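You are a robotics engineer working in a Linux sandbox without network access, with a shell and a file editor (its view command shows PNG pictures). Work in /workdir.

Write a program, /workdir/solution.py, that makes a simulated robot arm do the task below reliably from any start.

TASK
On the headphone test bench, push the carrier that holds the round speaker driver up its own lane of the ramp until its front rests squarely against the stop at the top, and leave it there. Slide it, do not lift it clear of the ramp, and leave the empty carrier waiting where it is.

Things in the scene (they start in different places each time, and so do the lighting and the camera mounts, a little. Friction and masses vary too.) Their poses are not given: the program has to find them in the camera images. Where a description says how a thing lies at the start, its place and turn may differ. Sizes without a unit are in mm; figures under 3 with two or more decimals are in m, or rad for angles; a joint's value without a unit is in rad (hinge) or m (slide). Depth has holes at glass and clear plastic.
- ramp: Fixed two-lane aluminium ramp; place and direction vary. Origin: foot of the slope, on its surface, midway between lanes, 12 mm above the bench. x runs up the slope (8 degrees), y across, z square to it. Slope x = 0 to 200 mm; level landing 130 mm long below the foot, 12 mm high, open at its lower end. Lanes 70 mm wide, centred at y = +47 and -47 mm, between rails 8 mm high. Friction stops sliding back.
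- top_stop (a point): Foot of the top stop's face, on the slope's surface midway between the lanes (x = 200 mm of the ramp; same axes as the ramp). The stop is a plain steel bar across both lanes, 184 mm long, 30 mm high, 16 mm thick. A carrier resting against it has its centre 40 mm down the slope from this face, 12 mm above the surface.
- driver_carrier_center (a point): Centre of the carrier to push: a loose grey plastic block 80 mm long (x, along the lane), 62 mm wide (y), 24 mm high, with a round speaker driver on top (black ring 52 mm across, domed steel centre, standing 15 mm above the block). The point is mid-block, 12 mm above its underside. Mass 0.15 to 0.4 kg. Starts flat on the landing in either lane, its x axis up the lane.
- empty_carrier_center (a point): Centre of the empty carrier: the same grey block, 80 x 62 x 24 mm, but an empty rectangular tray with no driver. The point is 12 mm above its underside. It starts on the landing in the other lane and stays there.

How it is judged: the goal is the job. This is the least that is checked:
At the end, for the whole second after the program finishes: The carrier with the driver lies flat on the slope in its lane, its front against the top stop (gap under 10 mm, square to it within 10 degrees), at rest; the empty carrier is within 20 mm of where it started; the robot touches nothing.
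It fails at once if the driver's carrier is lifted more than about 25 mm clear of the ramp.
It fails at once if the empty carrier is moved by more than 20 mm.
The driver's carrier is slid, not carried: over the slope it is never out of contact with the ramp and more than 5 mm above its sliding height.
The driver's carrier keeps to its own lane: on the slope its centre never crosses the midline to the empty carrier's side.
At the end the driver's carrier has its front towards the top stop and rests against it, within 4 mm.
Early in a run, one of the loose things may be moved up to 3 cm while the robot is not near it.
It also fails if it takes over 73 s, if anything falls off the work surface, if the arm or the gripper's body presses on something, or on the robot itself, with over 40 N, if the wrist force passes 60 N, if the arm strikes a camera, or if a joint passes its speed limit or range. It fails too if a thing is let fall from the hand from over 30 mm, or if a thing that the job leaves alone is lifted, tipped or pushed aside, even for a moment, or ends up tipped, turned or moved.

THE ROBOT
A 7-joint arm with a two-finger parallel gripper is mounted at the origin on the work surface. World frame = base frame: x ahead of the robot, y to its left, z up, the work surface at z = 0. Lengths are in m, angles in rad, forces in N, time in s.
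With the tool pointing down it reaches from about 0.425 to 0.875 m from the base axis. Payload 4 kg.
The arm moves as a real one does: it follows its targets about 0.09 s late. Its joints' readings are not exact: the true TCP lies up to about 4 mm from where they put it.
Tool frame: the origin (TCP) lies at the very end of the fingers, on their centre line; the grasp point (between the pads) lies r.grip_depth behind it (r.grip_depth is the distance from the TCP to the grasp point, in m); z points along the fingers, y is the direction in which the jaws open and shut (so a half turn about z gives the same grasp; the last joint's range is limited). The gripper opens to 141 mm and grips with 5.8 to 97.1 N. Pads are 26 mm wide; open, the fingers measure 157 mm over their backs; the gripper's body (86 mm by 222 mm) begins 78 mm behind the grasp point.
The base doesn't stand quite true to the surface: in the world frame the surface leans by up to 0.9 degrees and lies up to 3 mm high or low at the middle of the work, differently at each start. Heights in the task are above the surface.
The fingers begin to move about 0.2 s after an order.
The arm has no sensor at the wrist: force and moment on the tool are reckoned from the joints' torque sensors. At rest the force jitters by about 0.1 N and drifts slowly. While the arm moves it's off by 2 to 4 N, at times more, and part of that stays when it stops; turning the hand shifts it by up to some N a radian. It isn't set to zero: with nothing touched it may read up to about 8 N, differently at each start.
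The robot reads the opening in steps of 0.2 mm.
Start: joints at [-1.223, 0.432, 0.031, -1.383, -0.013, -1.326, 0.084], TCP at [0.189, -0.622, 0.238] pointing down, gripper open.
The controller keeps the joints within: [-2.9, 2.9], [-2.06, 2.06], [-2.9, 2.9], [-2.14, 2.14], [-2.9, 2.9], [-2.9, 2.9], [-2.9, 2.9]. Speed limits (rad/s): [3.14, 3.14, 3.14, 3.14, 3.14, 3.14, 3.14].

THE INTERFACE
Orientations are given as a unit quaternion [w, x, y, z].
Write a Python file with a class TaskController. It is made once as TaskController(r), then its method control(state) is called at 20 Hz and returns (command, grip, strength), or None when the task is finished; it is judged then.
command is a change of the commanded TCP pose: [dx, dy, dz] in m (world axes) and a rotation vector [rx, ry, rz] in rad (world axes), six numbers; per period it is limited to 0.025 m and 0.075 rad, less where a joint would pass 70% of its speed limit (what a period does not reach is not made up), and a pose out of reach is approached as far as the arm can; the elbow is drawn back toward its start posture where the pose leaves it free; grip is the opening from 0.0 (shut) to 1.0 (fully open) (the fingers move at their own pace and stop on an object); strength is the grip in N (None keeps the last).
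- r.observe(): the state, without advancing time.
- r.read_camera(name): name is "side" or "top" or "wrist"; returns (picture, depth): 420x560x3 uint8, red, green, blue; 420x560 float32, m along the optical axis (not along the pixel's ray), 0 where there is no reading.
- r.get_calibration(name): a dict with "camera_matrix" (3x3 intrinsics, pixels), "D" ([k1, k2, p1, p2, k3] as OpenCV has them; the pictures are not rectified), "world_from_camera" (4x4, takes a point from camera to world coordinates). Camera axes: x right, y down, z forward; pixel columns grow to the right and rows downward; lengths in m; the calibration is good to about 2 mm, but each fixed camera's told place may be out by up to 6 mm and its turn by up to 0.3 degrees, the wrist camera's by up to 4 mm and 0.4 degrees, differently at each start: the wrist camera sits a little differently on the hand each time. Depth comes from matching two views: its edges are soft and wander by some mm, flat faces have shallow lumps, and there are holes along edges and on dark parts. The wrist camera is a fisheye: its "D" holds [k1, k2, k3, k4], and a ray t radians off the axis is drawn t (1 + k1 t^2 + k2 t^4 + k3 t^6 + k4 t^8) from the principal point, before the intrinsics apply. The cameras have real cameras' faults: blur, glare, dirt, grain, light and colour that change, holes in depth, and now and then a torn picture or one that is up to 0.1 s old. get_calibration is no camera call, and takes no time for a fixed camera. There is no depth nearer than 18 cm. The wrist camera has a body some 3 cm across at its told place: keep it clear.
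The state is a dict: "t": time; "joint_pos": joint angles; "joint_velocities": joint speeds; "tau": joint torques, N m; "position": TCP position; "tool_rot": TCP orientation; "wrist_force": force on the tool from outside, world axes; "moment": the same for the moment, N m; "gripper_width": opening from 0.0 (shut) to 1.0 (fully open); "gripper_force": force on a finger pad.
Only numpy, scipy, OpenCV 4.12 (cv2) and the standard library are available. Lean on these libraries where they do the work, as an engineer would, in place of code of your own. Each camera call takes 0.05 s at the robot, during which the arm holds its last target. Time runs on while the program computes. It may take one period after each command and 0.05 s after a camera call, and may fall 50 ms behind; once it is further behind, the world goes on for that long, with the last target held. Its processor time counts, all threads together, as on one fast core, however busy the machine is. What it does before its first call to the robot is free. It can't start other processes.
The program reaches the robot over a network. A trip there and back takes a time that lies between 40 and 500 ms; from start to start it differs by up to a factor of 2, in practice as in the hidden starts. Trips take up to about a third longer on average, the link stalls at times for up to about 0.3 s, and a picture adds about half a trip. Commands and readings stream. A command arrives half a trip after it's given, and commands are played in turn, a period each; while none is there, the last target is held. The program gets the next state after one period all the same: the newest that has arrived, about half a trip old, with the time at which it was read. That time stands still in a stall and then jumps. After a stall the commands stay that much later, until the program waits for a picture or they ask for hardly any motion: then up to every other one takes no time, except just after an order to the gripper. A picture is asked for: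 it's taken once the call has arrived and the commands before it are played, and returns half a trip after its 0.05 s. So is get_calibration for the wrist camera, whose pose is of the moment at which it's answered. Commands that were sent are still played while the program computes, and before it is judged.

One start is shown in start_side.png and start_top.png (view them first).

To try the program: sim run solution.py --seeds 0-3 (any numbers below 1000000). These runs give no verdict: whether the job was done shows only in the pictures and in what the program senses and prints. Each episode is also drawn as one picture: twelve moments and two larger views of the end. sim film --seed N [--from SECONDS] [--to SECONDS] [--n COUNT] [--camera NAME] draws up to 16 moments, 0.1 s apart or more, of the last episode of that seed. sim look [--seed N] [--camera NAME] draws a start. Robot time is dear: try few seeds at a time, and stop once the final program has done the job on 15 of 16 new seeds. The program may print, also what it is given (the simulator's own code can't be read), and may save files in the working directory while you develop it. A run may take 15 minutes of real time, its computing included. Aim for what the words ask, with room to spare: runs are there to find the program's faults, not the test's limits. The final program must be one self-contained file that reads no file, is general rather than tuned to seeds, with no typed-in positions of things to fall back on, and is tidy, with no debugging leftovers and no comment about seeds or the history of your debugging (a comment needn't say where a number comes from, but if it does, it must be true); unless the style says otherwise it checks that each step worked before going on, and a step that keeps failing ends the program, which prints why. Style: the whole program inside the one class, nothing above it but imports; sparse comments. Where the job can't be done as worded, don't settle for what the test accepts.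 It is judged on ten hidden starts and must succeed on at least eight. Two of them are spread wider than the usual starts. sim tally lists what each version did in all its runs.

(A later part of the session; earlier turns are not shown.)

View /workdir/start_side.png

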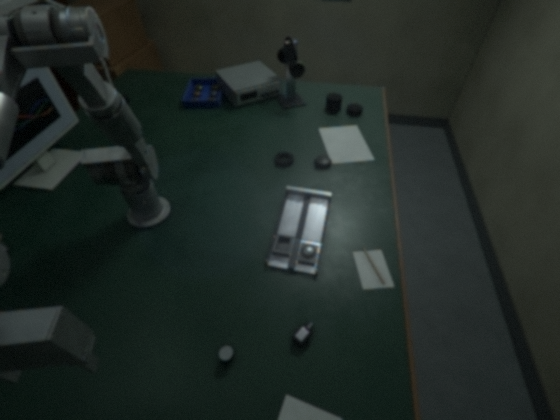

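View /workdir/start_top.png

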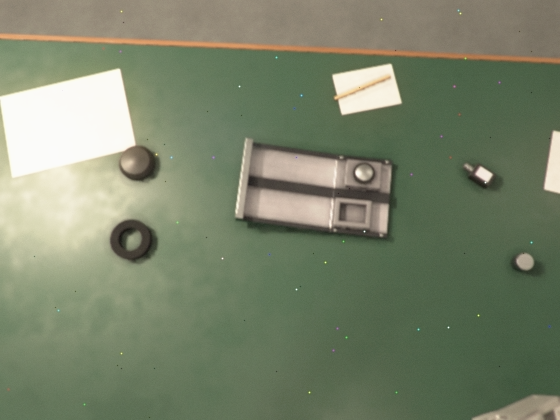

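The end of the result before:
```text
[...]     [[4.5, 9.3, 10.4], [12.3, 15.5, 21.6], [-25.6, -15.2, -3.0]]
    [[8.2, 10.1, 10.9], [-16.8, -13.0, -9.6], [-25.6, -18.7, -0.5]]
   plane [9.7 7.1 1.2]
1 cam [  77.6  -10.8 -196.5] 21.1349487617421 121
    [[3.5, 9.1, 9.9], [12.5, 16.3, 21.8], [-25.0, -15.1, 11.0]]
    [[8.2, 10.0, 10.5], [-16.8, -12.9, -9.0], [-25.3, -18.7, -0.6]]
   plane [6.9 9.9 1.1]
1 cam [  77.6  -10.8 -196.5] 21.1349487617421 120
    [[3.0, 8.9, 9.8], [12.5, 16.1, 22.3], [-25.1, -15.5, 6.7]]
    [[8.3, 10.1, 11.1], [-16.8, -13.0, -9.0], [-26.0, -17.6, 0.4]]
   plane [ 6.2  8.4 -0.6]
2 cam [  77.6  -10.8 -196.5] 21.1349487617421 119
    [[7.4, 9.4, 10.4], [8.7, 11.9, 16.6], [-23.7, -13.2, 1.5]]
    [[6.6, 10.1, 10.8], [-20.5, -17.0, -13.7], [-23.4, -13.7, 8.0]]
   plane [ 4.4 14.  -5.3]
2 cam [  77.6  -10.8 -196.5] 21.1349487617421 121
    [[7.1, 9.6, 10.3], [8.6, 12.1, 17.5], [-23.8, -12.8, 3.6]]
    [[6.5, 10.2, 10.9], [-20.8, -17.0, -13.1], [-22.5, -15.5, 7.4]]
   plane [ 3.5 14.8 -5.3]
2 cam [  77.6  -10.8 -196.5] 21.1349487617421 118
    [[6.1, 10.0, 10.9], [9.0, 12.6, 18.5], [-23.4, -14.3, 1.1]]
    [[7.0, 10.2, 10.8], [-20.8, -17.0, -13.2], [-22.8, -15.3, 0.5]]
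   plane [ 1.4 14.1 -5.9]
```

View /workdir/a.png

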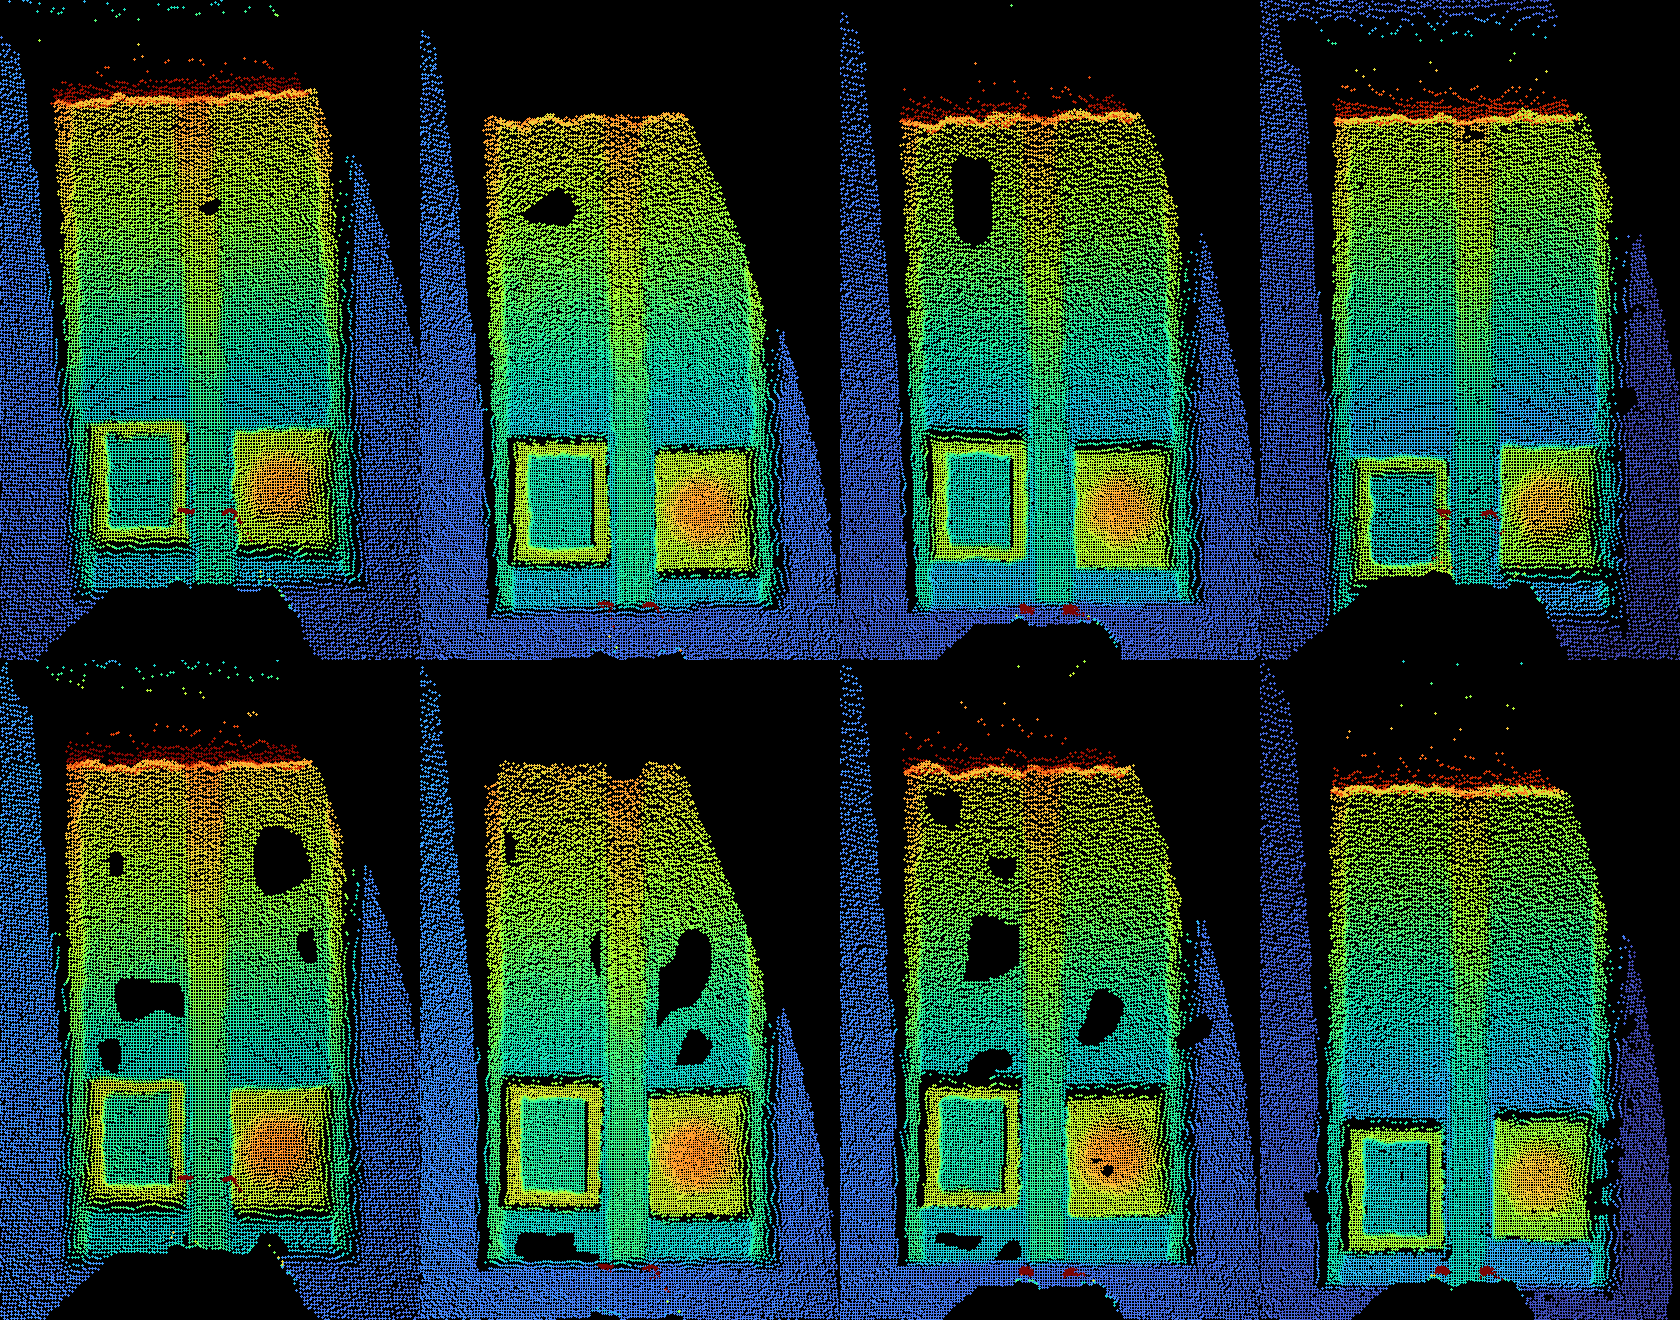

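```bash
cd /workdir; cat > solution.py <<'E'
import cv2
import numpy as np
from scipy import optimize
from scipy.spatial.transform import Rotation


class TaskController:
    """Pushes the driver's carrier up its lane with the fingertips, then seats it by feel.

    Track coordinates (s, y, h) follow the ramp: s along landing and slope from the
    foot of the slope, y across the lanes, h above the sliding surface.
    """

    PERIOD = 0.05
    SLOPE = np.radians(8.0)
    LANDING_LENGTH = 0.130
    LANDING_HEIGHT = 0.012
    HALF_WIDTH = 0.092
    LANE_Y = 0.047
    LANE_HALF = 0.035
    RAIL_HEIGHT = 0.008
    STOP_S = 0.200
    STOP_THICKNESS = 0.016
    STOP_HEIGHT = 0.030
    CARRIER_HALF = np.array([0.040, 0.031, 0.012])
    DRIVER_RADIUS = 0.026
    PAD_HALF = 0.013

    OPENING = 0.024 / 0.141
    STRENGTH = 40.0
    LEAN = np.radians(11.0)  # more than the slope, so that the tips touch first
    PUSH_HEIGHT = 0.012
    HOVER_HEIGHT = 0.065
    VIEW_HEIGHT = 0.110
    STANDOFF = 0.014
    PUSH_SPEED = 0.030
    FEEL_RANGE = 0.010
    FEEL_STEP = 0.0015
    SEAT_FORCE = 8.0
    BLOCKED_FORCE = 20.0
    GAP_LIMIT = 0.003
    SKEW_LIMIT = np.radians(4.0)
    LAST_RETRY_TIME = 48.0
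    LAST_CONTACT_TIME = 65.0

    class Failure(Exception):
        pass

    def __init__(self, r):
        cv2.setNumThreads(1)
        self.r = r
        self.state = r.observe()
        self.pos, self.rot = self.measured_pose()
        self.origin = self.axes = None
        self.steps = self.run()

    def control(self, state):
        self.state = state
        try:
            command = next(self.steps, None)
        except self.Failure as why:
            print(f"Giving up: {why}")
            return None
        return None if command is None else (command, self.OPENING, self.STRENGTH)

    # The job

    def run(self):
        self.find_ramp()
        yield from self.swing_to_ramp()
        carrier, empty_start = yield from self.survey()
        lane = np.sign(carrier[1]) * self.LANE_Y
        for _ in range(3):
            carrier = yield from self.hover_behind(carrier, lane)
            touched = yield from self.push(carrier, lane)
            yield from self.withdraw(lane)
            carrier, empty = yield from self.survey()
            gap = self.STOP_S - carrier[0] - self.CARRIER_HALF[0]
            report = f"gap {gap * 1e3:.1f} mm, skew {np.degrees(carrier[2]):.1f} deg, stop felt: {touched}"
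            if touched and gap < self.GAP_LIMIT and abs(carrier[2]) < self.SKEW_LIMIT:
                print(f"Carrier seated: {report}")
                return
            print(f"Carrier not seated: {report}")
            if self.state["t"] > self.LAST_RETRY_TIME:
                break
        raise self.Failure("the carrier could not be seated against the stop")

    def swing_to_ramp(self):
        goal = self.to_world(-self.LANDING_LENGTH - 0.01, 0.0, self.VIEW_HEIGHT)
        start_bearing, bearing = (np.arctan2(p[1], p[0]) for p in (self.pos, goal))
        heading = np.arctan2(self.axes[1, 0], self.axes[0, 0])
        twist = (heading - bearing + np.pi) % (2 * np.pi) - np.pi
        middle = (start_bearing + bearing) / 2
        radius = (np.hypot(*self.pos[:2]) + np.hypot(*goal[:2])) / 2
        via = np.array([radius * np.cos(middle), radius * np.sin(middle), self.pos[2]])
        yield from self.move(via, Rotation.from_euler("xz", [np.pi, middle + twist / 2]))
        yield from self.go(goal, tolerance=0.01)

    def hover_behind(self, carrier, lane):
        """Stands above the spot behind the carrier, and looks again in case it has moved."""
        for _ in range(3):
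            yield from self.go(self.to_world(self.start_s(carrier), lane, self.HOVER_HEIGHT))
            seen, _ = yield from self.survey(refit=False)
            if abs(seen[0] - carrier[0]) < 0.008:
                return seen
            carrier = seen
        raise self.Failure("the carrier does not stay where it was seen")

    def start_s(self, carrier):
        return carrier[0] - self.CARRIER_HALF[0] - self.PAD_HALF - self.STANDOFF

    def push(self, carrier, lane):
        """Returns whether the carrier was felt to meet the stop."""
        start = self.start_s(carrier)
        seat = self.STOP_S - 2 * self.CARRIER_HALF[0] - self.PAD_HALF
        near = max(start, seat - self.FEEL_RANGE)
        yield from self.go(self.to_world(start, lane, 2 * self.CARRIER_HALF[2] + 0.012))
        rest = self.state["wrist_force"].copy()
        legs = [start] + [s for s in (0.0, near) if s > start]
        for s in legs:
            goal = self.to_world(s, lane, self.PUSH_HEIGHT)
            if not (yield from self.move(goal, speed=self.PUSH_SPEED, rest_force=rest)):
                print("Blocked on the way up the lane")
                return False
            yield from self.go(goal, tolerance=0.004)
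        return (yield from self.feel_for_stop(seat + self.FEEL_RANGE))

    def feel_for_stop(self, last_s):
        """Advances in small steps, reading the force at rest, so link delay cannot cause an overrun."""
        uphill = self.axes @ [np.cos(self.SLOPE), 0.0, np.sin(self.SLOPE)]
        sliding = self.state["wrist_force"] @ uphill
        while self.to_track(self.state["position"])[0] < last_s and self.state["t"] < self.LAST_CONTACT_TIME:
            yield from self.move(self.pos + self.FEEL_STEP * uphill)
            yield from self.settle(2)
            if sliding - self.state["wrist_force"] @ uphill > self.SEAT_FORCE:
                return True
        return False

    def withdraw(self, lane):
        yield from self.settle(1)
        s, y, h = self.to_track(self.pos)
        yield from self.move(self.to_world(s - self.STANDOFF, y, h + 0.002), speed=0.04)
        yield from self.move(self.to_world(s - 2 * self.STANDOFF, y, self.HOVER_HEIGHT), speed=0.15)
        yield from self.move(self.to_world(s - 0.06, lane / 2, self.VIEW_HEIGHT))
        yield from self.settle()

    # Motion

    def measured_pose(self):
        return np.array(self.state["position"]), Rotation.from_quat(np.roll(self.state["tool_rot"], -1))

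    def move(self, pos, rot=None, speed=0.25, rest_force=None):
        """Straight move with smooth ends. Returns False if something resists it."""
        travel = pos - self.pos
        turn = np.zeros(3) if rot is None else (rot * self.rot.inv()).as_rotvec()
        duration = max(np.linalg.norm(travel) / speed, np.linalg.norm(turn) / 0.9)
        count = int(np.ceil(duration / self.PERIOD))
        ramp_up = np.hanning(min(count, 8) + 2)[1:-1]
        shares = np.convolve(np.ones(max(count, 1)), ramp_up if count else [1.0])
        for share in shares / shares.sum():
            if rest_force is not None and np.linalg.norm(self.state["wrist_force"] - rest_force) > self.BLOCKED_FORCE:
                return False
            self.pos = self.pos + share * travel
            self.rot = Rotation.from_rotvec(share * turn) * self.rot
            yield np.r_[share * travel, share * turn]
        return True

    def settle(self, periods=5):
        for _ in range(periods):
            yield np.zeros(6)
        # This call is answered only once all commands have been played.
        self.r.get_calibration("wrist")
        self.state = self.r.observe()

    def go(self, pos, tolerance=0.002):
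        """Moves the hand to pos in the pushing attitude and trims out what error is left."""
        rot = Rotation.from_matrix(self.axes) * Rotation.from_euler("xy", [np.pi, -self.LEAN])
        for _ in range(3):
            yield from self.move(pos, rot)
            yield from self.settle()
            self.pos, self.rot = self.measured_pose()
            error, skew = np.linalg.norm(pos - self.pos), (rot * self.rot.inv()).magnitude()
            if error < tolerance and skew < 0.03:
                return
        if error > tolerance + 0.004 or skew > 0.08:
            raise self.Failure(f"the arm cannot reach {np.round(pos, 3)}")

    # Ramp geometry

    def to_world(self, s, y, h):
        angle = self.SLOPE if s > 0 else 0.0
        c, n = np.cos(angle), np.sin(angle)
        return self.origin + self.axes @ [s * c - h * n, y, s * n + h * c]

    def to_track(self, points):
        return self.unroll((points - self.origin) @ self.axes)

    def unroll(self, local):
        x, y, z = local.T
        angle = np.where(x + z * np.tan(self.SLOPE / 2) > 0, self.SLOPE, 0.0)
        c, n = np.cos(angle), np.sin(angle)
        return np.stack([x * c + z * n, y, z * c - x * n], -1)

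    @staticmethod
    def box_distance(points, low, high):
        d = np.maximum(low - points, points - high)
        return np.linalg.norm(np.maximum(d, 0.0), axis=1) + np.minimum(d.max(axis=1), 0.0)

    def ramp_distance(self, local):
        """Signed distance from points in the landing's frame to the bare ramp and the bench."""
        track = self.unroll(local)
        track[:, 1] = abs(track[:, 1])
        start, end = -self.LANDING_LENGTH, self.STOP_S + self.STOP_THICKNESS
        inner, outer = self.LANE_Y - self.LANE_HALF, self.LANE_Y + self.LANE_HALF
        boxes = [
            ([start, -1, -1], [end, self.HALF_WIDTH, 0.0]),
            ([start, -1, -1], [end, inner, self.RAIL_HEIGHT]),
            ([start, outer, -1], [end, self.HALF_WIDTH, self.RAIL_HEIGHT]),
            ([self.STOP_S, -1, -1], [end, self.HALF_WIDTH, self.STOP_HEIGHT]),
        ]
        distances = [self.box_distance(track, low, high) for low, high in boxes]
        return np.min(distances + [local[:, 2] + self.LANDING_HEIGHT], axis=0)

    def ramp_relief(self, x, y):
        """Height of the ramp over the bench, with the carriers blurred over the landing."""
        height = self.LANDING_HEIGHT + np.maximum(x, 0.0) * np.tan(self.SLOPE)
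        in_lane = abs(abs(y) - self.LANE_Y) < self.LANE_HALF
        height = height + np.where(in_lane, (x < -0.02) * 1.5 * self.CARRIER_HALF[2], self.RAIL_HEIGHT)
        stop_x = self.STOP_S * np.cos(self.SLOPE) - self.STOP_HEIGHT * np.sin(self.SLOPE)
        height = height + (x > stop_x) * (self.STOP_HEIGHT - self.RAIL_HEIGHT * ~in_lane)
        on_ramp = (x > -self.LANDING_LENGTH) & (x < stop_x + self.STOP_THICKNESS) & (abs(y) < self.HALF_WIDTH)
        return height * on_ramp

    # Perception

    def cloud(self, name):
        """Returns the world points that a camera sees, and the camera's place."""
        _, depth = self.r.read_camera(name)
        calibration = self.r.get_calibration(name)
        rows, columns = np.nonzero(depth > 0)
        pose = np.asarray(calibration["world_from_camera"])
        if not len(rows):
            return np.empty((0, 3)), pose[:3, 3]
        undistort = cv2.fisheye.undistortPoints if name == "wrist" else cv2.undistortPoints
        pixels = np.c_[columns, rows].astype(float)[:, None]
        rays = undistort(pixels, np.asarray(calibration["camera_matrix"]), np.asarray(calibration["D"], float))[:, 0]
        points = np.c_[rays, np.ones(len(rays))] * depth[rows, columns, None]
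        return points @ pose[:3, :3].T + pose[:3, 3], pose[:3, 3]

    def find_ramp(self):
        for _ in range(4):
            if self.match_ramp(*self.cloud("top")):
                return
        raise self.Failure("the top camera does not show the ramp")

    def match_ramp(self, points, camera):
        """Searches the whole bench, in all directions, for the ramp's relief."""
        bench = points[abs(points[:, 2]) < 0.04][::40]
        if len(bench) < 500:
            return False
        plane = optimize.least_squares(
            lambda p: bench[:, :2] @ p[:2] + p[2] - bench[:, 2], np.zeros(3), loss="cauchy", f_scale=0.003).x
        # Depth is rescaled so that the bench lies at z = 0.
        bench_z = points[:, :2] @ plane[:2] + plane[2]
        points = camera + (points - camera) * (camera[2] / (camera[2] - bench_z))[:, None]
        points = points[(points[:, 2] > -0.02) & (points[:, 2] < 0.09)]

        cell, half = 0.005, 52
        corner = points[:, :2].min(axis=0)
        index = tuple(np.round((points[:, :2] - corner) / cell).astype(int).T)
        total, count = np.zeros((2, index[0].max() + 1, index[1].max() + 1), np.float32)
        np.add.at(total, index, points[:, 2])
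        np.add.at(count, index, 1)
        heights = total / np.maximum(count, 1)

        gx, gy = np.mgrid[-half:half + 1, -half:half + 1] * cell
        best = (0.0, None, None)
        for yaw in np.radians(np.arange(0, 360, 3)):
            x, y = gx * np.cos(yaw) + gy * np.sin(yaw), gy * np.cos(yaw) - gx * np.sin(yaw)
            relief = self.ramp_relief(x, y)
            window = cv2.dilate((relief > 0).astype(np.uint8), np.ones((7, 7))) > 0
            template = (relief - relief[window].mean()) * window
            score = cv2.filter2D(heights, -1, template / (template ** 2).sum(), borderType=cv2.BORDER_CONSTANT)
            if score.max() > best[0]:
                best = (score.max(), yaw, np.unravel_index(score.argmax(), score.shape))
        score, yaw, where = best
        if score < 0.55:
            return False
        self.origin = np.r_[corner + np.array(where) * cell, self.LANDING_HEIGHT]
        self.axes = Rotation.from_euler("z", yaw).as_matrix()
        return True

    def survey(self, refit=True):
        """Returns (s, y, skew) of the driver's carrier and of the empty one, from the wrist camera."""
        for _ in range(4):
            points, _ = self.cloud("wrist")
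            tool_pos, tool_rot = self.measured_pose()
            in_hand = tool_rot.inv().apply(points - tool_pos)
            points = points[(in_hand[:, 2] > 0.015) | (abs(in_hand[:, 0]) > 0.03)]
            if not refit or self.fit_ramp(points):
                carriers = self.find_carriers(self.to_track(points))
                if carriers:
                    return carriers
            yield from self.settle(2)
        raise self.Failure("the wrist camera does not show the ramp and its carriers clearly")

    def fit_ramp(self, points):
        local = (points - self.origin) @ self.axes
        x, y, z = local.T
        local = local[(x > -0.16) & (x < 0.23) & (abs(y) < 0.125) & (z > -0.03) & (z < 0.075)]
        if len(local) < 3000:
            return False
        pose = np.zeros(6)
        sample = local[np.random.default_rng(0).choice(len(local), 3000, replace=False)]

        def moved(p, cloud):
            return (cloud - p[:3]) @ Rotation.from_rotvec(p[3:]).as_matrix()

        for scale in (0.006, 0.003, 0.0015):
            s, y, h = self.unroll(moved(pose, sample)).T
            on_carrier = (abs(abs(y) - self.LANE_Y) < self.LANE_HALF) & (h > 1.5 * scale + 0.002) & (s < self.STOP_S - 0.015)
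            bare = sample[~on_carrier]
            fit = optimize.least_squares(
                lambda p: self.ramp_distance(moved(p, bare)), pose, loss="cauchy", f_scale=scale,
                x_scale=[1, 1, 1, 8, 8, 8], ftol=1e-4, max_nfev=15)
            pose = fit.x
        if np.mean(abs(fit.fun) < 0.003) < 0.7 or np.linalg.norm(pose[:3]) > 0.03:
            return False
        self.origin = self.origin + self.axes @ pose[:3]
        self.axes = self.axes @ Rotation.from_rotvec(pose[3:]).as_matrix()
        return True

    def find_carriers(self, track):
        found = [self.fit_carrier(track, lane) for lane in (self.LANE_Y, -self.LANE_Y)]
        return found

    def fit_carrier(self, track, lane):
        pass
E
cat > off.py <<'E'
import pickle,numpy as np,time,glob
from solution import TaskController as T
class Rb:
    def __init__(s,st): s.st=st; s.c={}
    def observe(s): return s.st
    def read_camera(s,n): return s.c[n][0]
    def get_calibration(s,n): return s.c[n][1]
def pose(t): return (t.origin*1e3).round(1), round(np.degrees(np.arctan2(t.axes[1,0],t.axes[0,0])),2)
if __name__=='__main__':
  for k in range(6):
    d=pickle.load(open(f'data/s{k}.pkl','rb')); r=Rb(d['st']); t=T(r)
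    for i in range(2):
        r.c['top']=(d['top'][i],d['top_cal']); t0=time.time(); t.find_ramp(); print(k,pose(t),time.time()-t0)
  import cv2; out=[]
  for k in range(3):
    d=pickle.load(open(f'data/w{k}.pkl','rb')); r=Rb(d['views'][0][2]); t=T(r); r.c['top']=d['top']; t.find_ramp(); print('top',pose(t)); o,a=t.origin,t.axes
    for v,c,st in d['views']:
        r.c['wrist']=(v,c); t.origin,t.axes=o,a; t0=time.time(); P=t.cloud('wrist')[0]; print(t.fit_ramp(P),pose(t),time.time()-t0)
    tr=t.to_track(P)*1e3
    im=np.full((500,1800,3),255,np.uint8)
    for x0,y0,m,ax in [(600,100,(abs(tr[:,1]+47)<5),0),(600,250,abs(tr[:,1]-47)<5,0),(450,400,abs(tr[:,0]+60)<5,1),(1350,400,abs(tr[:,0]-60)<15,1)]:
        m=m&(abs(tr[:,ax])<(240 if ax==0 else 110))
        for g in range(-130,221,10):
            if ax==0 or abs(g)<=110: cv2.line(im,(x0+g*4,y0-100),(x0+g*4,y0+20),(220,220,220) if g%50 else (255,150,150))
        for p in tr[m]: cv2.circle(im,(int(x0+p[ax]*4),int(y0-p[2]*2.5)),1,(0,0,0),-1)
    out.append(im)
  cv2.imwrite('a.png',np.vstack(out))
E
OMP_NUM_THREADS=1 python3 off.py
```

View /workdir/a.png

```text
0 (array([497.3, -12.4,  12. ]), np.float64(93.0)) 0.8823456764221191
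0 (array([493.2, -12.9,  12. ]), np.float64(93.0)) 0.8487770557403564
1 (array([629.3,  52.6,  12. ]), np.float64(108.0)) 0.8621106147766113
1 (array([629.4,  55.6,  12. ]), np.float64(108.0)) 0.9273068904876709
2 (array([ 585.5, -112.1,   12. ]), np.float64(69.0)) 0.8232936859130859
2 (array([ 586.1, -112.4,   12. ]), np.float64(69.0)) 0.8555309772491455
3 (array([643.4, -23.9,  12. ]), np.float64(72.0)) 1.0141403675079346
3 (array([643.8, -23.3,  12. ]), np.float64(72.0)) 1.2552917003631592
4 (array([604.1, -91.8,  12. ]), np.float64(72.0)) 0.9441440105438232
4 (array([604.5, -91.7,  12. ]), np.float64(72.0)) 0.9954335689544678
5 (array([565.4, -76.1,  12. ]), np.float64(81.0)) 1.1068785190582275
5 (array([565.9, -76.8,  12. ]), np.float64(81.0)) 1.0221471786499023
top (array([643.5, -22.3,  12. ]), np.float64(72.0))
True (array([639.4, -21. ,  11. ]), np.float64(74.69)) 0.237990140914917
True (array([637.4, -35.5,  10.9]), np.float64(73.86)) 0.34599924087524414
True (array([636.6, -33.9,   9.6]), np.float64(74.03)) 0.32598257064819336
top (array([ 585.7, -109. ,   12. ]), np.float64(69.0))
True (array([ 580.3, -112.4,   12.9]), np.float64(71.62)) 0.24341511726379395
True (array([ 577.6, -116.1,   12.8]), np.float64(71.2)) 0.27333927154541016
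True (array([ 576.6, -115.6,   11.3]), np.float64(71.09)) 0.22786760330200195
top (array([629.5,  55. ,  12. ]), np.float64(108.0))
True (array([629.3,  44.4,   6.8]), np.float64(108.8)) 0.28469419479370117
True (array([628.7,  40.5,   6.7]), np.float64(108.8)) 0.2826502323150635
True (array([628.9,  35.7,   6.3]), np.float64(108.02)) 0.22368597984313965
```

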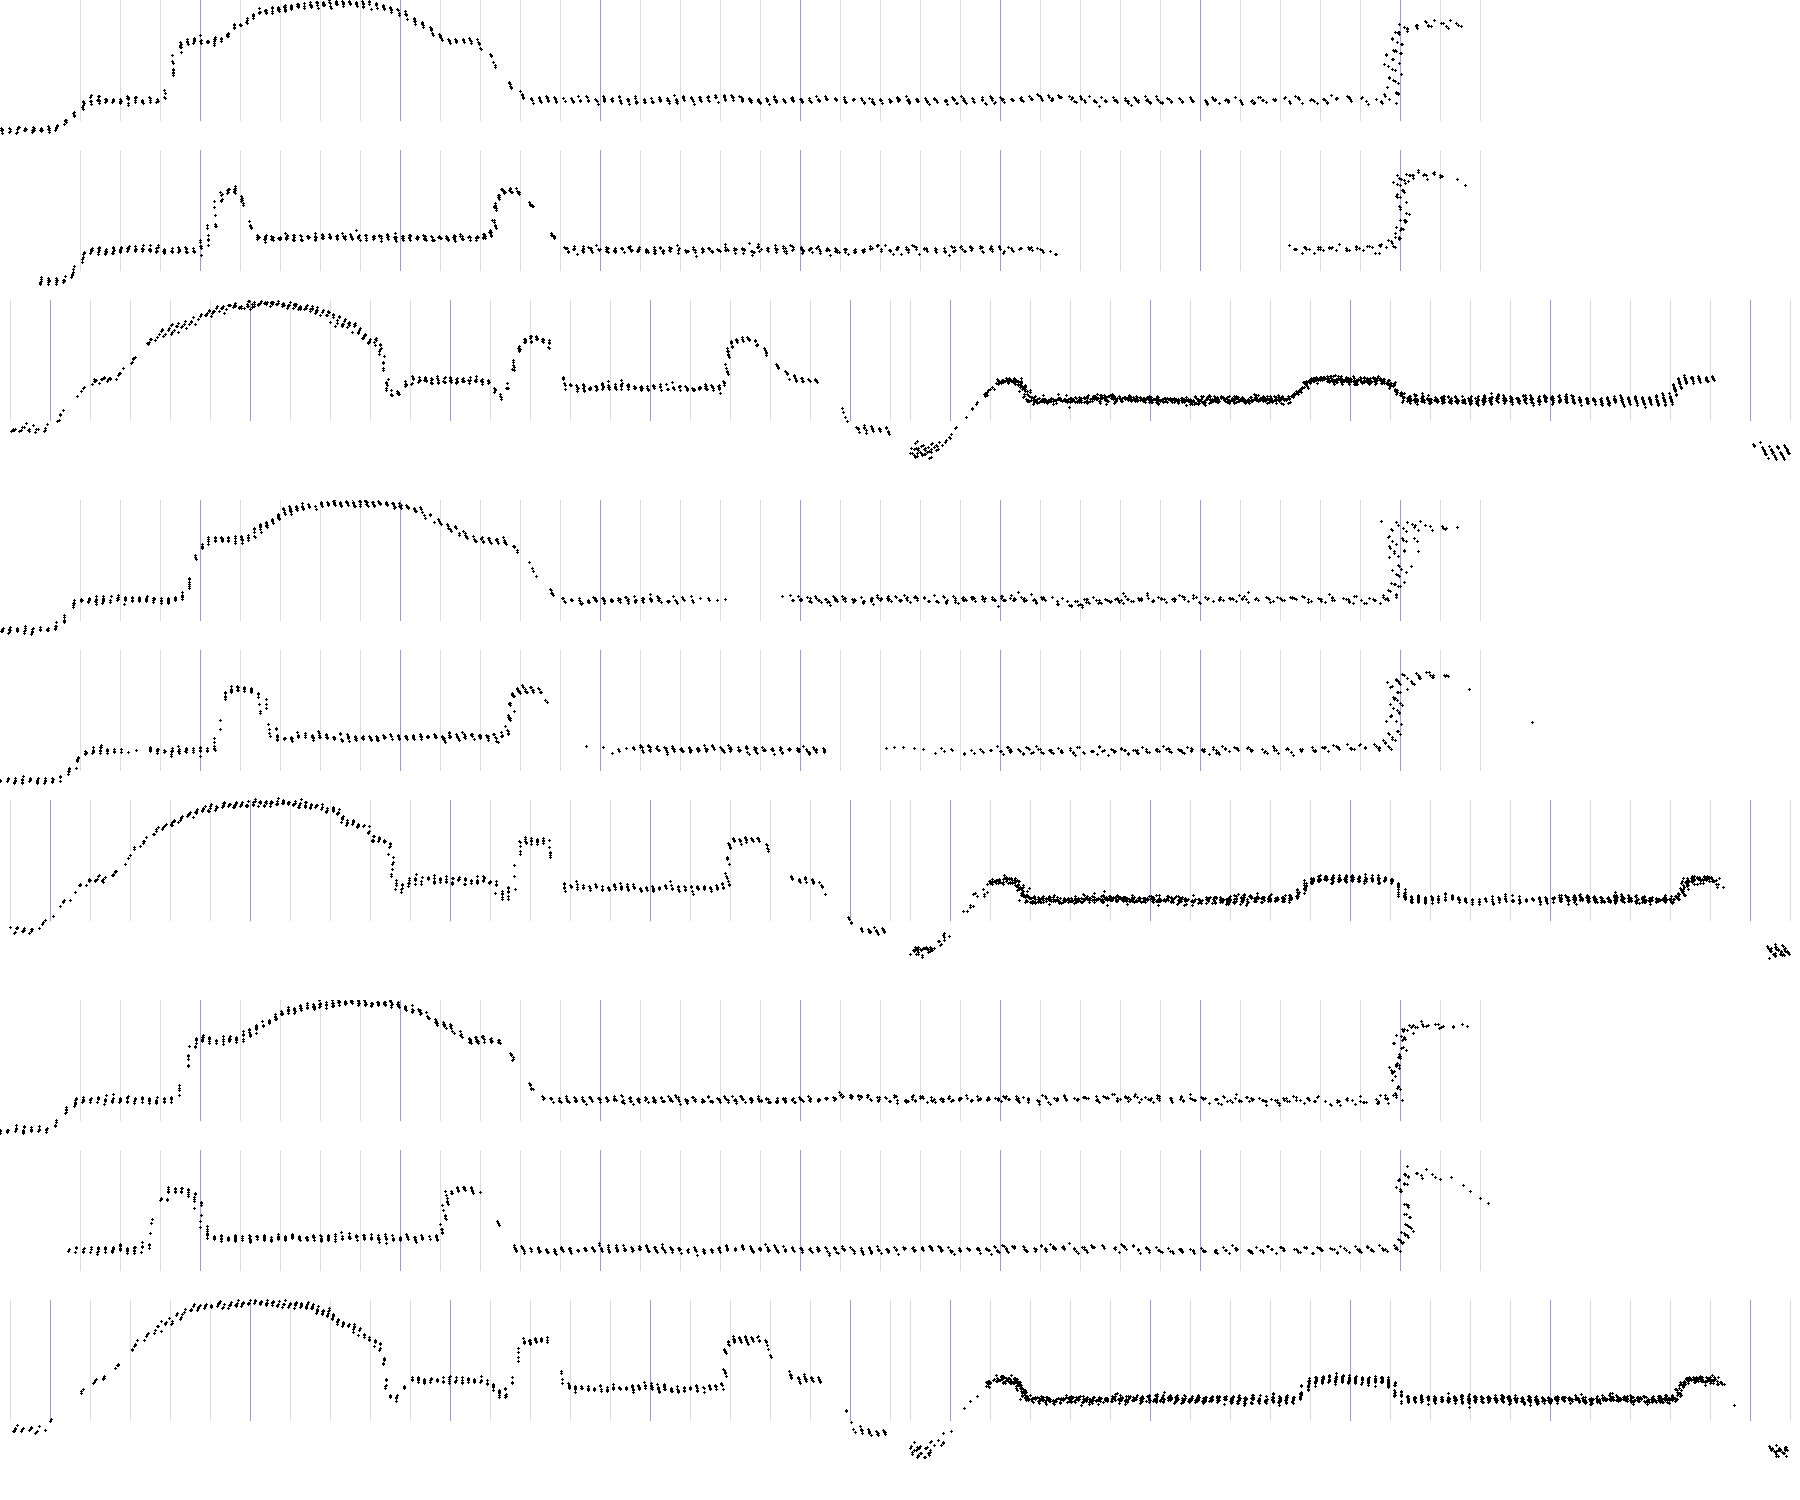

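```bash
cd /workdir; python3 - <<'E'
s=open('solution.py').read()
i=s.index('    def find_carriers')
s=s[:i]+'''    def find_carriers(self, track):
        """The driver's carrier is the one whose middle stands above its rim."""
        s, y, h = track.T
        top = 2 * self.CARRIER_HALF[2]
        candidates = np.arange(-self.LANDING_LENGTH, self.STOP_S - 0.03, 0.002)
        loaded, empty = [], []
        for lane in (self.LANE_Y, -self.LANE_Y):
            inside = (abs(y - lane) < self.LANE_HALF + 0.003) & (s > -0.2) & (s < self.STOP_S - 0.008) & (h < 0.045)
            raised = s[inside & (h > 0.7 * top)]
            if len(raised) < 100:
                return None
            covered = abs(raised - candidates[:, None]) < self.CARRIER_HALF[0] + 0.005
            centre = np.percentile(raised[covered[covered.sum(axis=1).argmax()]], [2, 98]).mean()
            middle = h[inside & (np.hypot(s - centre, y - lane) < 0.8 * self.DRIVER_RADIUS)]
            if len(middle) < 20:
                return None
            group = loaded if np.median(middle) > top else empty
            group.append((track[inside & (abs(s - centre) < 0.06)], centre, lane))
        return self.fit_carrier(*loaded[0]) if len(loaded) == len(empty) == 1 else None

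    def fit_carrier(self, track, centre, lane):
        """Fits the block's outline to the border between high and low points."""
        high = np.clip((track[:, 2] - self.RAIL_HEIGHT) / self.CARRIER_HALF[2], 0.0, 1.0)
        half = self.CARRIER_HALF[:2]

        def misfit(p):
            c, n = np.cos(p[2]), np.sin(p[2])
            local = (track[:, :2] - p[:2]) @ np.array([[c, -n], [n, c]])
            return special.expit(-self.box_distance(local, -half, half) / 0.001) - high

        fit = optimize.least_squares(misfit, [centre, lane, 0.0], x_scale=[1, 1, 30], max_nfev=30)
        if np.mean(abs(fit.fun) > 0.5) > 0.12 or abs(fit.x[1] - lane) > 0.012:
            return None
        return fit.x
'''
s=s.replace("import optimize","import optimize, special")
s=s.replace("carrier, empty_start =","carrier =").replace("carrier, empty = yield","carrier = yield").replace("seen, _ =","seen =")
s=s.replace("""carriers = self.find_carriers(self.to_track(points))
                if carriers:
                    return carriers""","""carrier = self.find_carrier(self.to_track(points))
                if carrier is not None:
                    return carrier""").replace("def find_carriers","def find_carrier").replace(" and of the empty one, from",", from")
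open('solution.py','w').write(s)
open('t1.py','w').write(s+'''
    def run(self):
        self.find_ramp()
        yield from self.swing_to_ramp()
        o,a=self.origin,self.axes
        base=self.to_world(-.14,0,.11)
        for d in [None,None,(-.05,0,0),None,(0,0,0),(.06,0,0),(0,0,0),(0,.05,0),(0,0,0),(0,0,-.045),(0,0,.06)]:
            if d is not None:
                yield from self.move(base+a@d); yield from self.settle()
            c=yield from self.survey()
            print(round(self.state['t'],1),d,((self.origin-o)@a*1e3).round(1),np.degrees(Rotation.from_matrix(a.T@self.axes).as_rotvec()).round(2),'car',(c*[1e3,1e3,57.3]).round(1),'trk',((self.state['position']-self.pos)@a*1e3).round(1),(self.state['wrist_force']@a).round(1))
''')
E
sim run t1.py --seeds 0-1
```

```text
seed 0: ran (24.67 s, 1.32 s of it while the program computed)
  peaks (forces smoothed over 0.04 s; joint_speed as a share of its limit): {'wrist_N': 5.16, 'joint_speed': 0.23}
  printed:
    4.9 None [-3.2  6.8 -0. ] [ 0.45 -0.49  2.72] car [-59.7 -46.5   1.5] trk [0. 0. 0.] [-11.1   2.1  -5.5]
    4.9 None [-2.8  6.5 -0.2] [ 0.4  -0.52  2.63] car [-60.2 -46.5   2.1] trk [0. 0. 0.] [-11.1   2.1  -5.5]
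    7.7 (-0.05, 0, 0) [-6.4  7.  -0.9] [ 0.43 -0.46  2.08] car [-60.8 -46.6   1. ] trk [-0.  -0.9  0.6] [-10.2   0.9  -6.2]
    7.7 None [-2.1  6.9 -0.2] [ 0.38 -0.53  2.65] car [-60.3 -46.4   0.9] trk [-0.  -0.9  0.6] [-10.2   0.9  -6.2]
    10.5 (0, 0, 0) [3.1 7.1 0.2] [ 0.36 -0.63  3.12] car [-59.5 -46.9   0.6] trk [-1.3 -0.9 -0.1] [-9.4  1.2 -5.6]
    12.5 (0.06, 0, 0) [-2.7  4.4 -0.2] [ 0.36 -0.47  2.56] car [-61.  -46.5   1.7] trk [ 1.8 -0.1  0.9] [-9.6  2.3 -5.2]
    14.4 (0, 0, 0) [-5.6  6.  -0.5] [ 0.4  -0.41  2.47] car [-60.1 -46.    0.4] trk [ 4.2 -1.8  0.7] [-12.2   1.6  -5.6]
    16.3 (0, 0.05, 0) [-2.7  7.4 -0.4] [ 0.45 -0.48  2.68] car [-59.8 -46.6   0.3] trk [ 0.  -2.8  0.2] [-10.5   1.6  -5.1]
    18.3 (0, 0, 0) [-3.5  6.4 -0.4] [ 0.38 -0.49  2.61] car [-59.9 -46.6   0.6] trk [ 1.9 -0.5  1. ] [-10.2   1.5  -5.2]
    20.1 (0, 0, -0.045) [-2.5  6.4 -0.2] [ 0.4  -0.5   2.59] car [-60.9 -45.5   0.9] trk [ 0.7 -1.9  1.2] [-10.2   1.9  -4.4]
    22.3 (0, 0, 0.06) [-3.4  6.6 -0.5] [ 0.4  -0.46  2.56] car [-59.6 -46.8   0.3] trk [ 0.9 -0.5 -0.4] [-10.    2.1  -6.4]
seed 1: ran (27.35 s, 0.96 s of it while the program computed)
  peaks (forces smoothed over 0.04 s; joint_speed as a share of its limit): {'wrist_N': 5.04, 'joint_speed': 0.2}
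  printed:
    5.7 None [-9.9  3.5 -5.3] [ 0.65 -0.22  0.88] car [-60.4 -49.3   0.1] trk [0. 0. 0.] [6.6 4.3 0.2]
    5.7 None [-8.8  3.  -5.2] [ 0.64 -0.2   0.75] car [-61.9 -49.2  -0.3] trk [0. 0. 0.] [6.6 4.3 0.2]
    8.8 (-0.05, 0, 0) [-13.6   4.6  -5.4] [ 0.6  -0.22  0.63] car [-61.3 -48.9   0.1] trk [ 4.2 -1.8 -0.1] [6.1 4.5 0.1]
    8.8 None [-8.7  3.6 -5.4] [ 0.62 -0.2   0.76] car [-61.  -49.4  -0.1] trk [ 4.2 -1.8 -0.1] [6.1 4.5 0.1]
    11.9 (0, 0, 0) [-13.5   3.8  -5.2] [ 0.61 -0.21  0.54] car [-61.1 -49.   -0.9] trk [ 2.  -0.8 -0.9] [ 6.1  2.1 -1.5]
    14.0 (0.06, 0, 0) [-13.1   2.3  -5.3] [ 0.55 -0.29  0.27] car [-61.8 -49.9   0.5] trk [ 0.9 -0.5  0.3] [ 7.4  3.2 -1. ]
    16.1 (0, 0, 0) [-10.    3.1  -5.4] [ 0.6  -0.24  0.88] car [-62.3 -48.7   0.2] trk [ 3.  -1.3 -0.1] [5.2 5.7 0. ]
    18.1 (0, 0.05, 0) [-13.6   4.8  -5.3] [ 0.64 -0.17  0.04] car [-60.9 -50.    0.3] trk [ 2.7 -2.6 -1. ] [ 5.7  4.3 -0.5]
    20.2 (0, 0, 0) [-1.7  0.2 -5. ] [ 0.49 -0.37  1.65] car [-61.1 -48.5  -0.6] trk [ 4.3 -1.4  0.6] [ 6.3  3.8 -0.6]
    22.2 (0, 0, -0.045) [-8.5  2.7 -5.1] [ 0.61 -0.22  0.98] car [-61.  -48.2  -0.8] trk [ 2.3 -1.8  0.5] [ 6.1  3.9 -0.4]
    24.8 (0, 0, 0.06) [-8.6  2.7 -5.9] [ 0.61 -0.21  1.06] car [-62.5 -49.2  -2. ] trk [ 4.9 -1.7 -1.3] [ 6.2  3.6 -1.2]
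seed 0 drawn, picture: /workdir/pics/film_11_0.png
seed 1 drawn, picture: /workdir/pics/film_11_1.png
2 run
```

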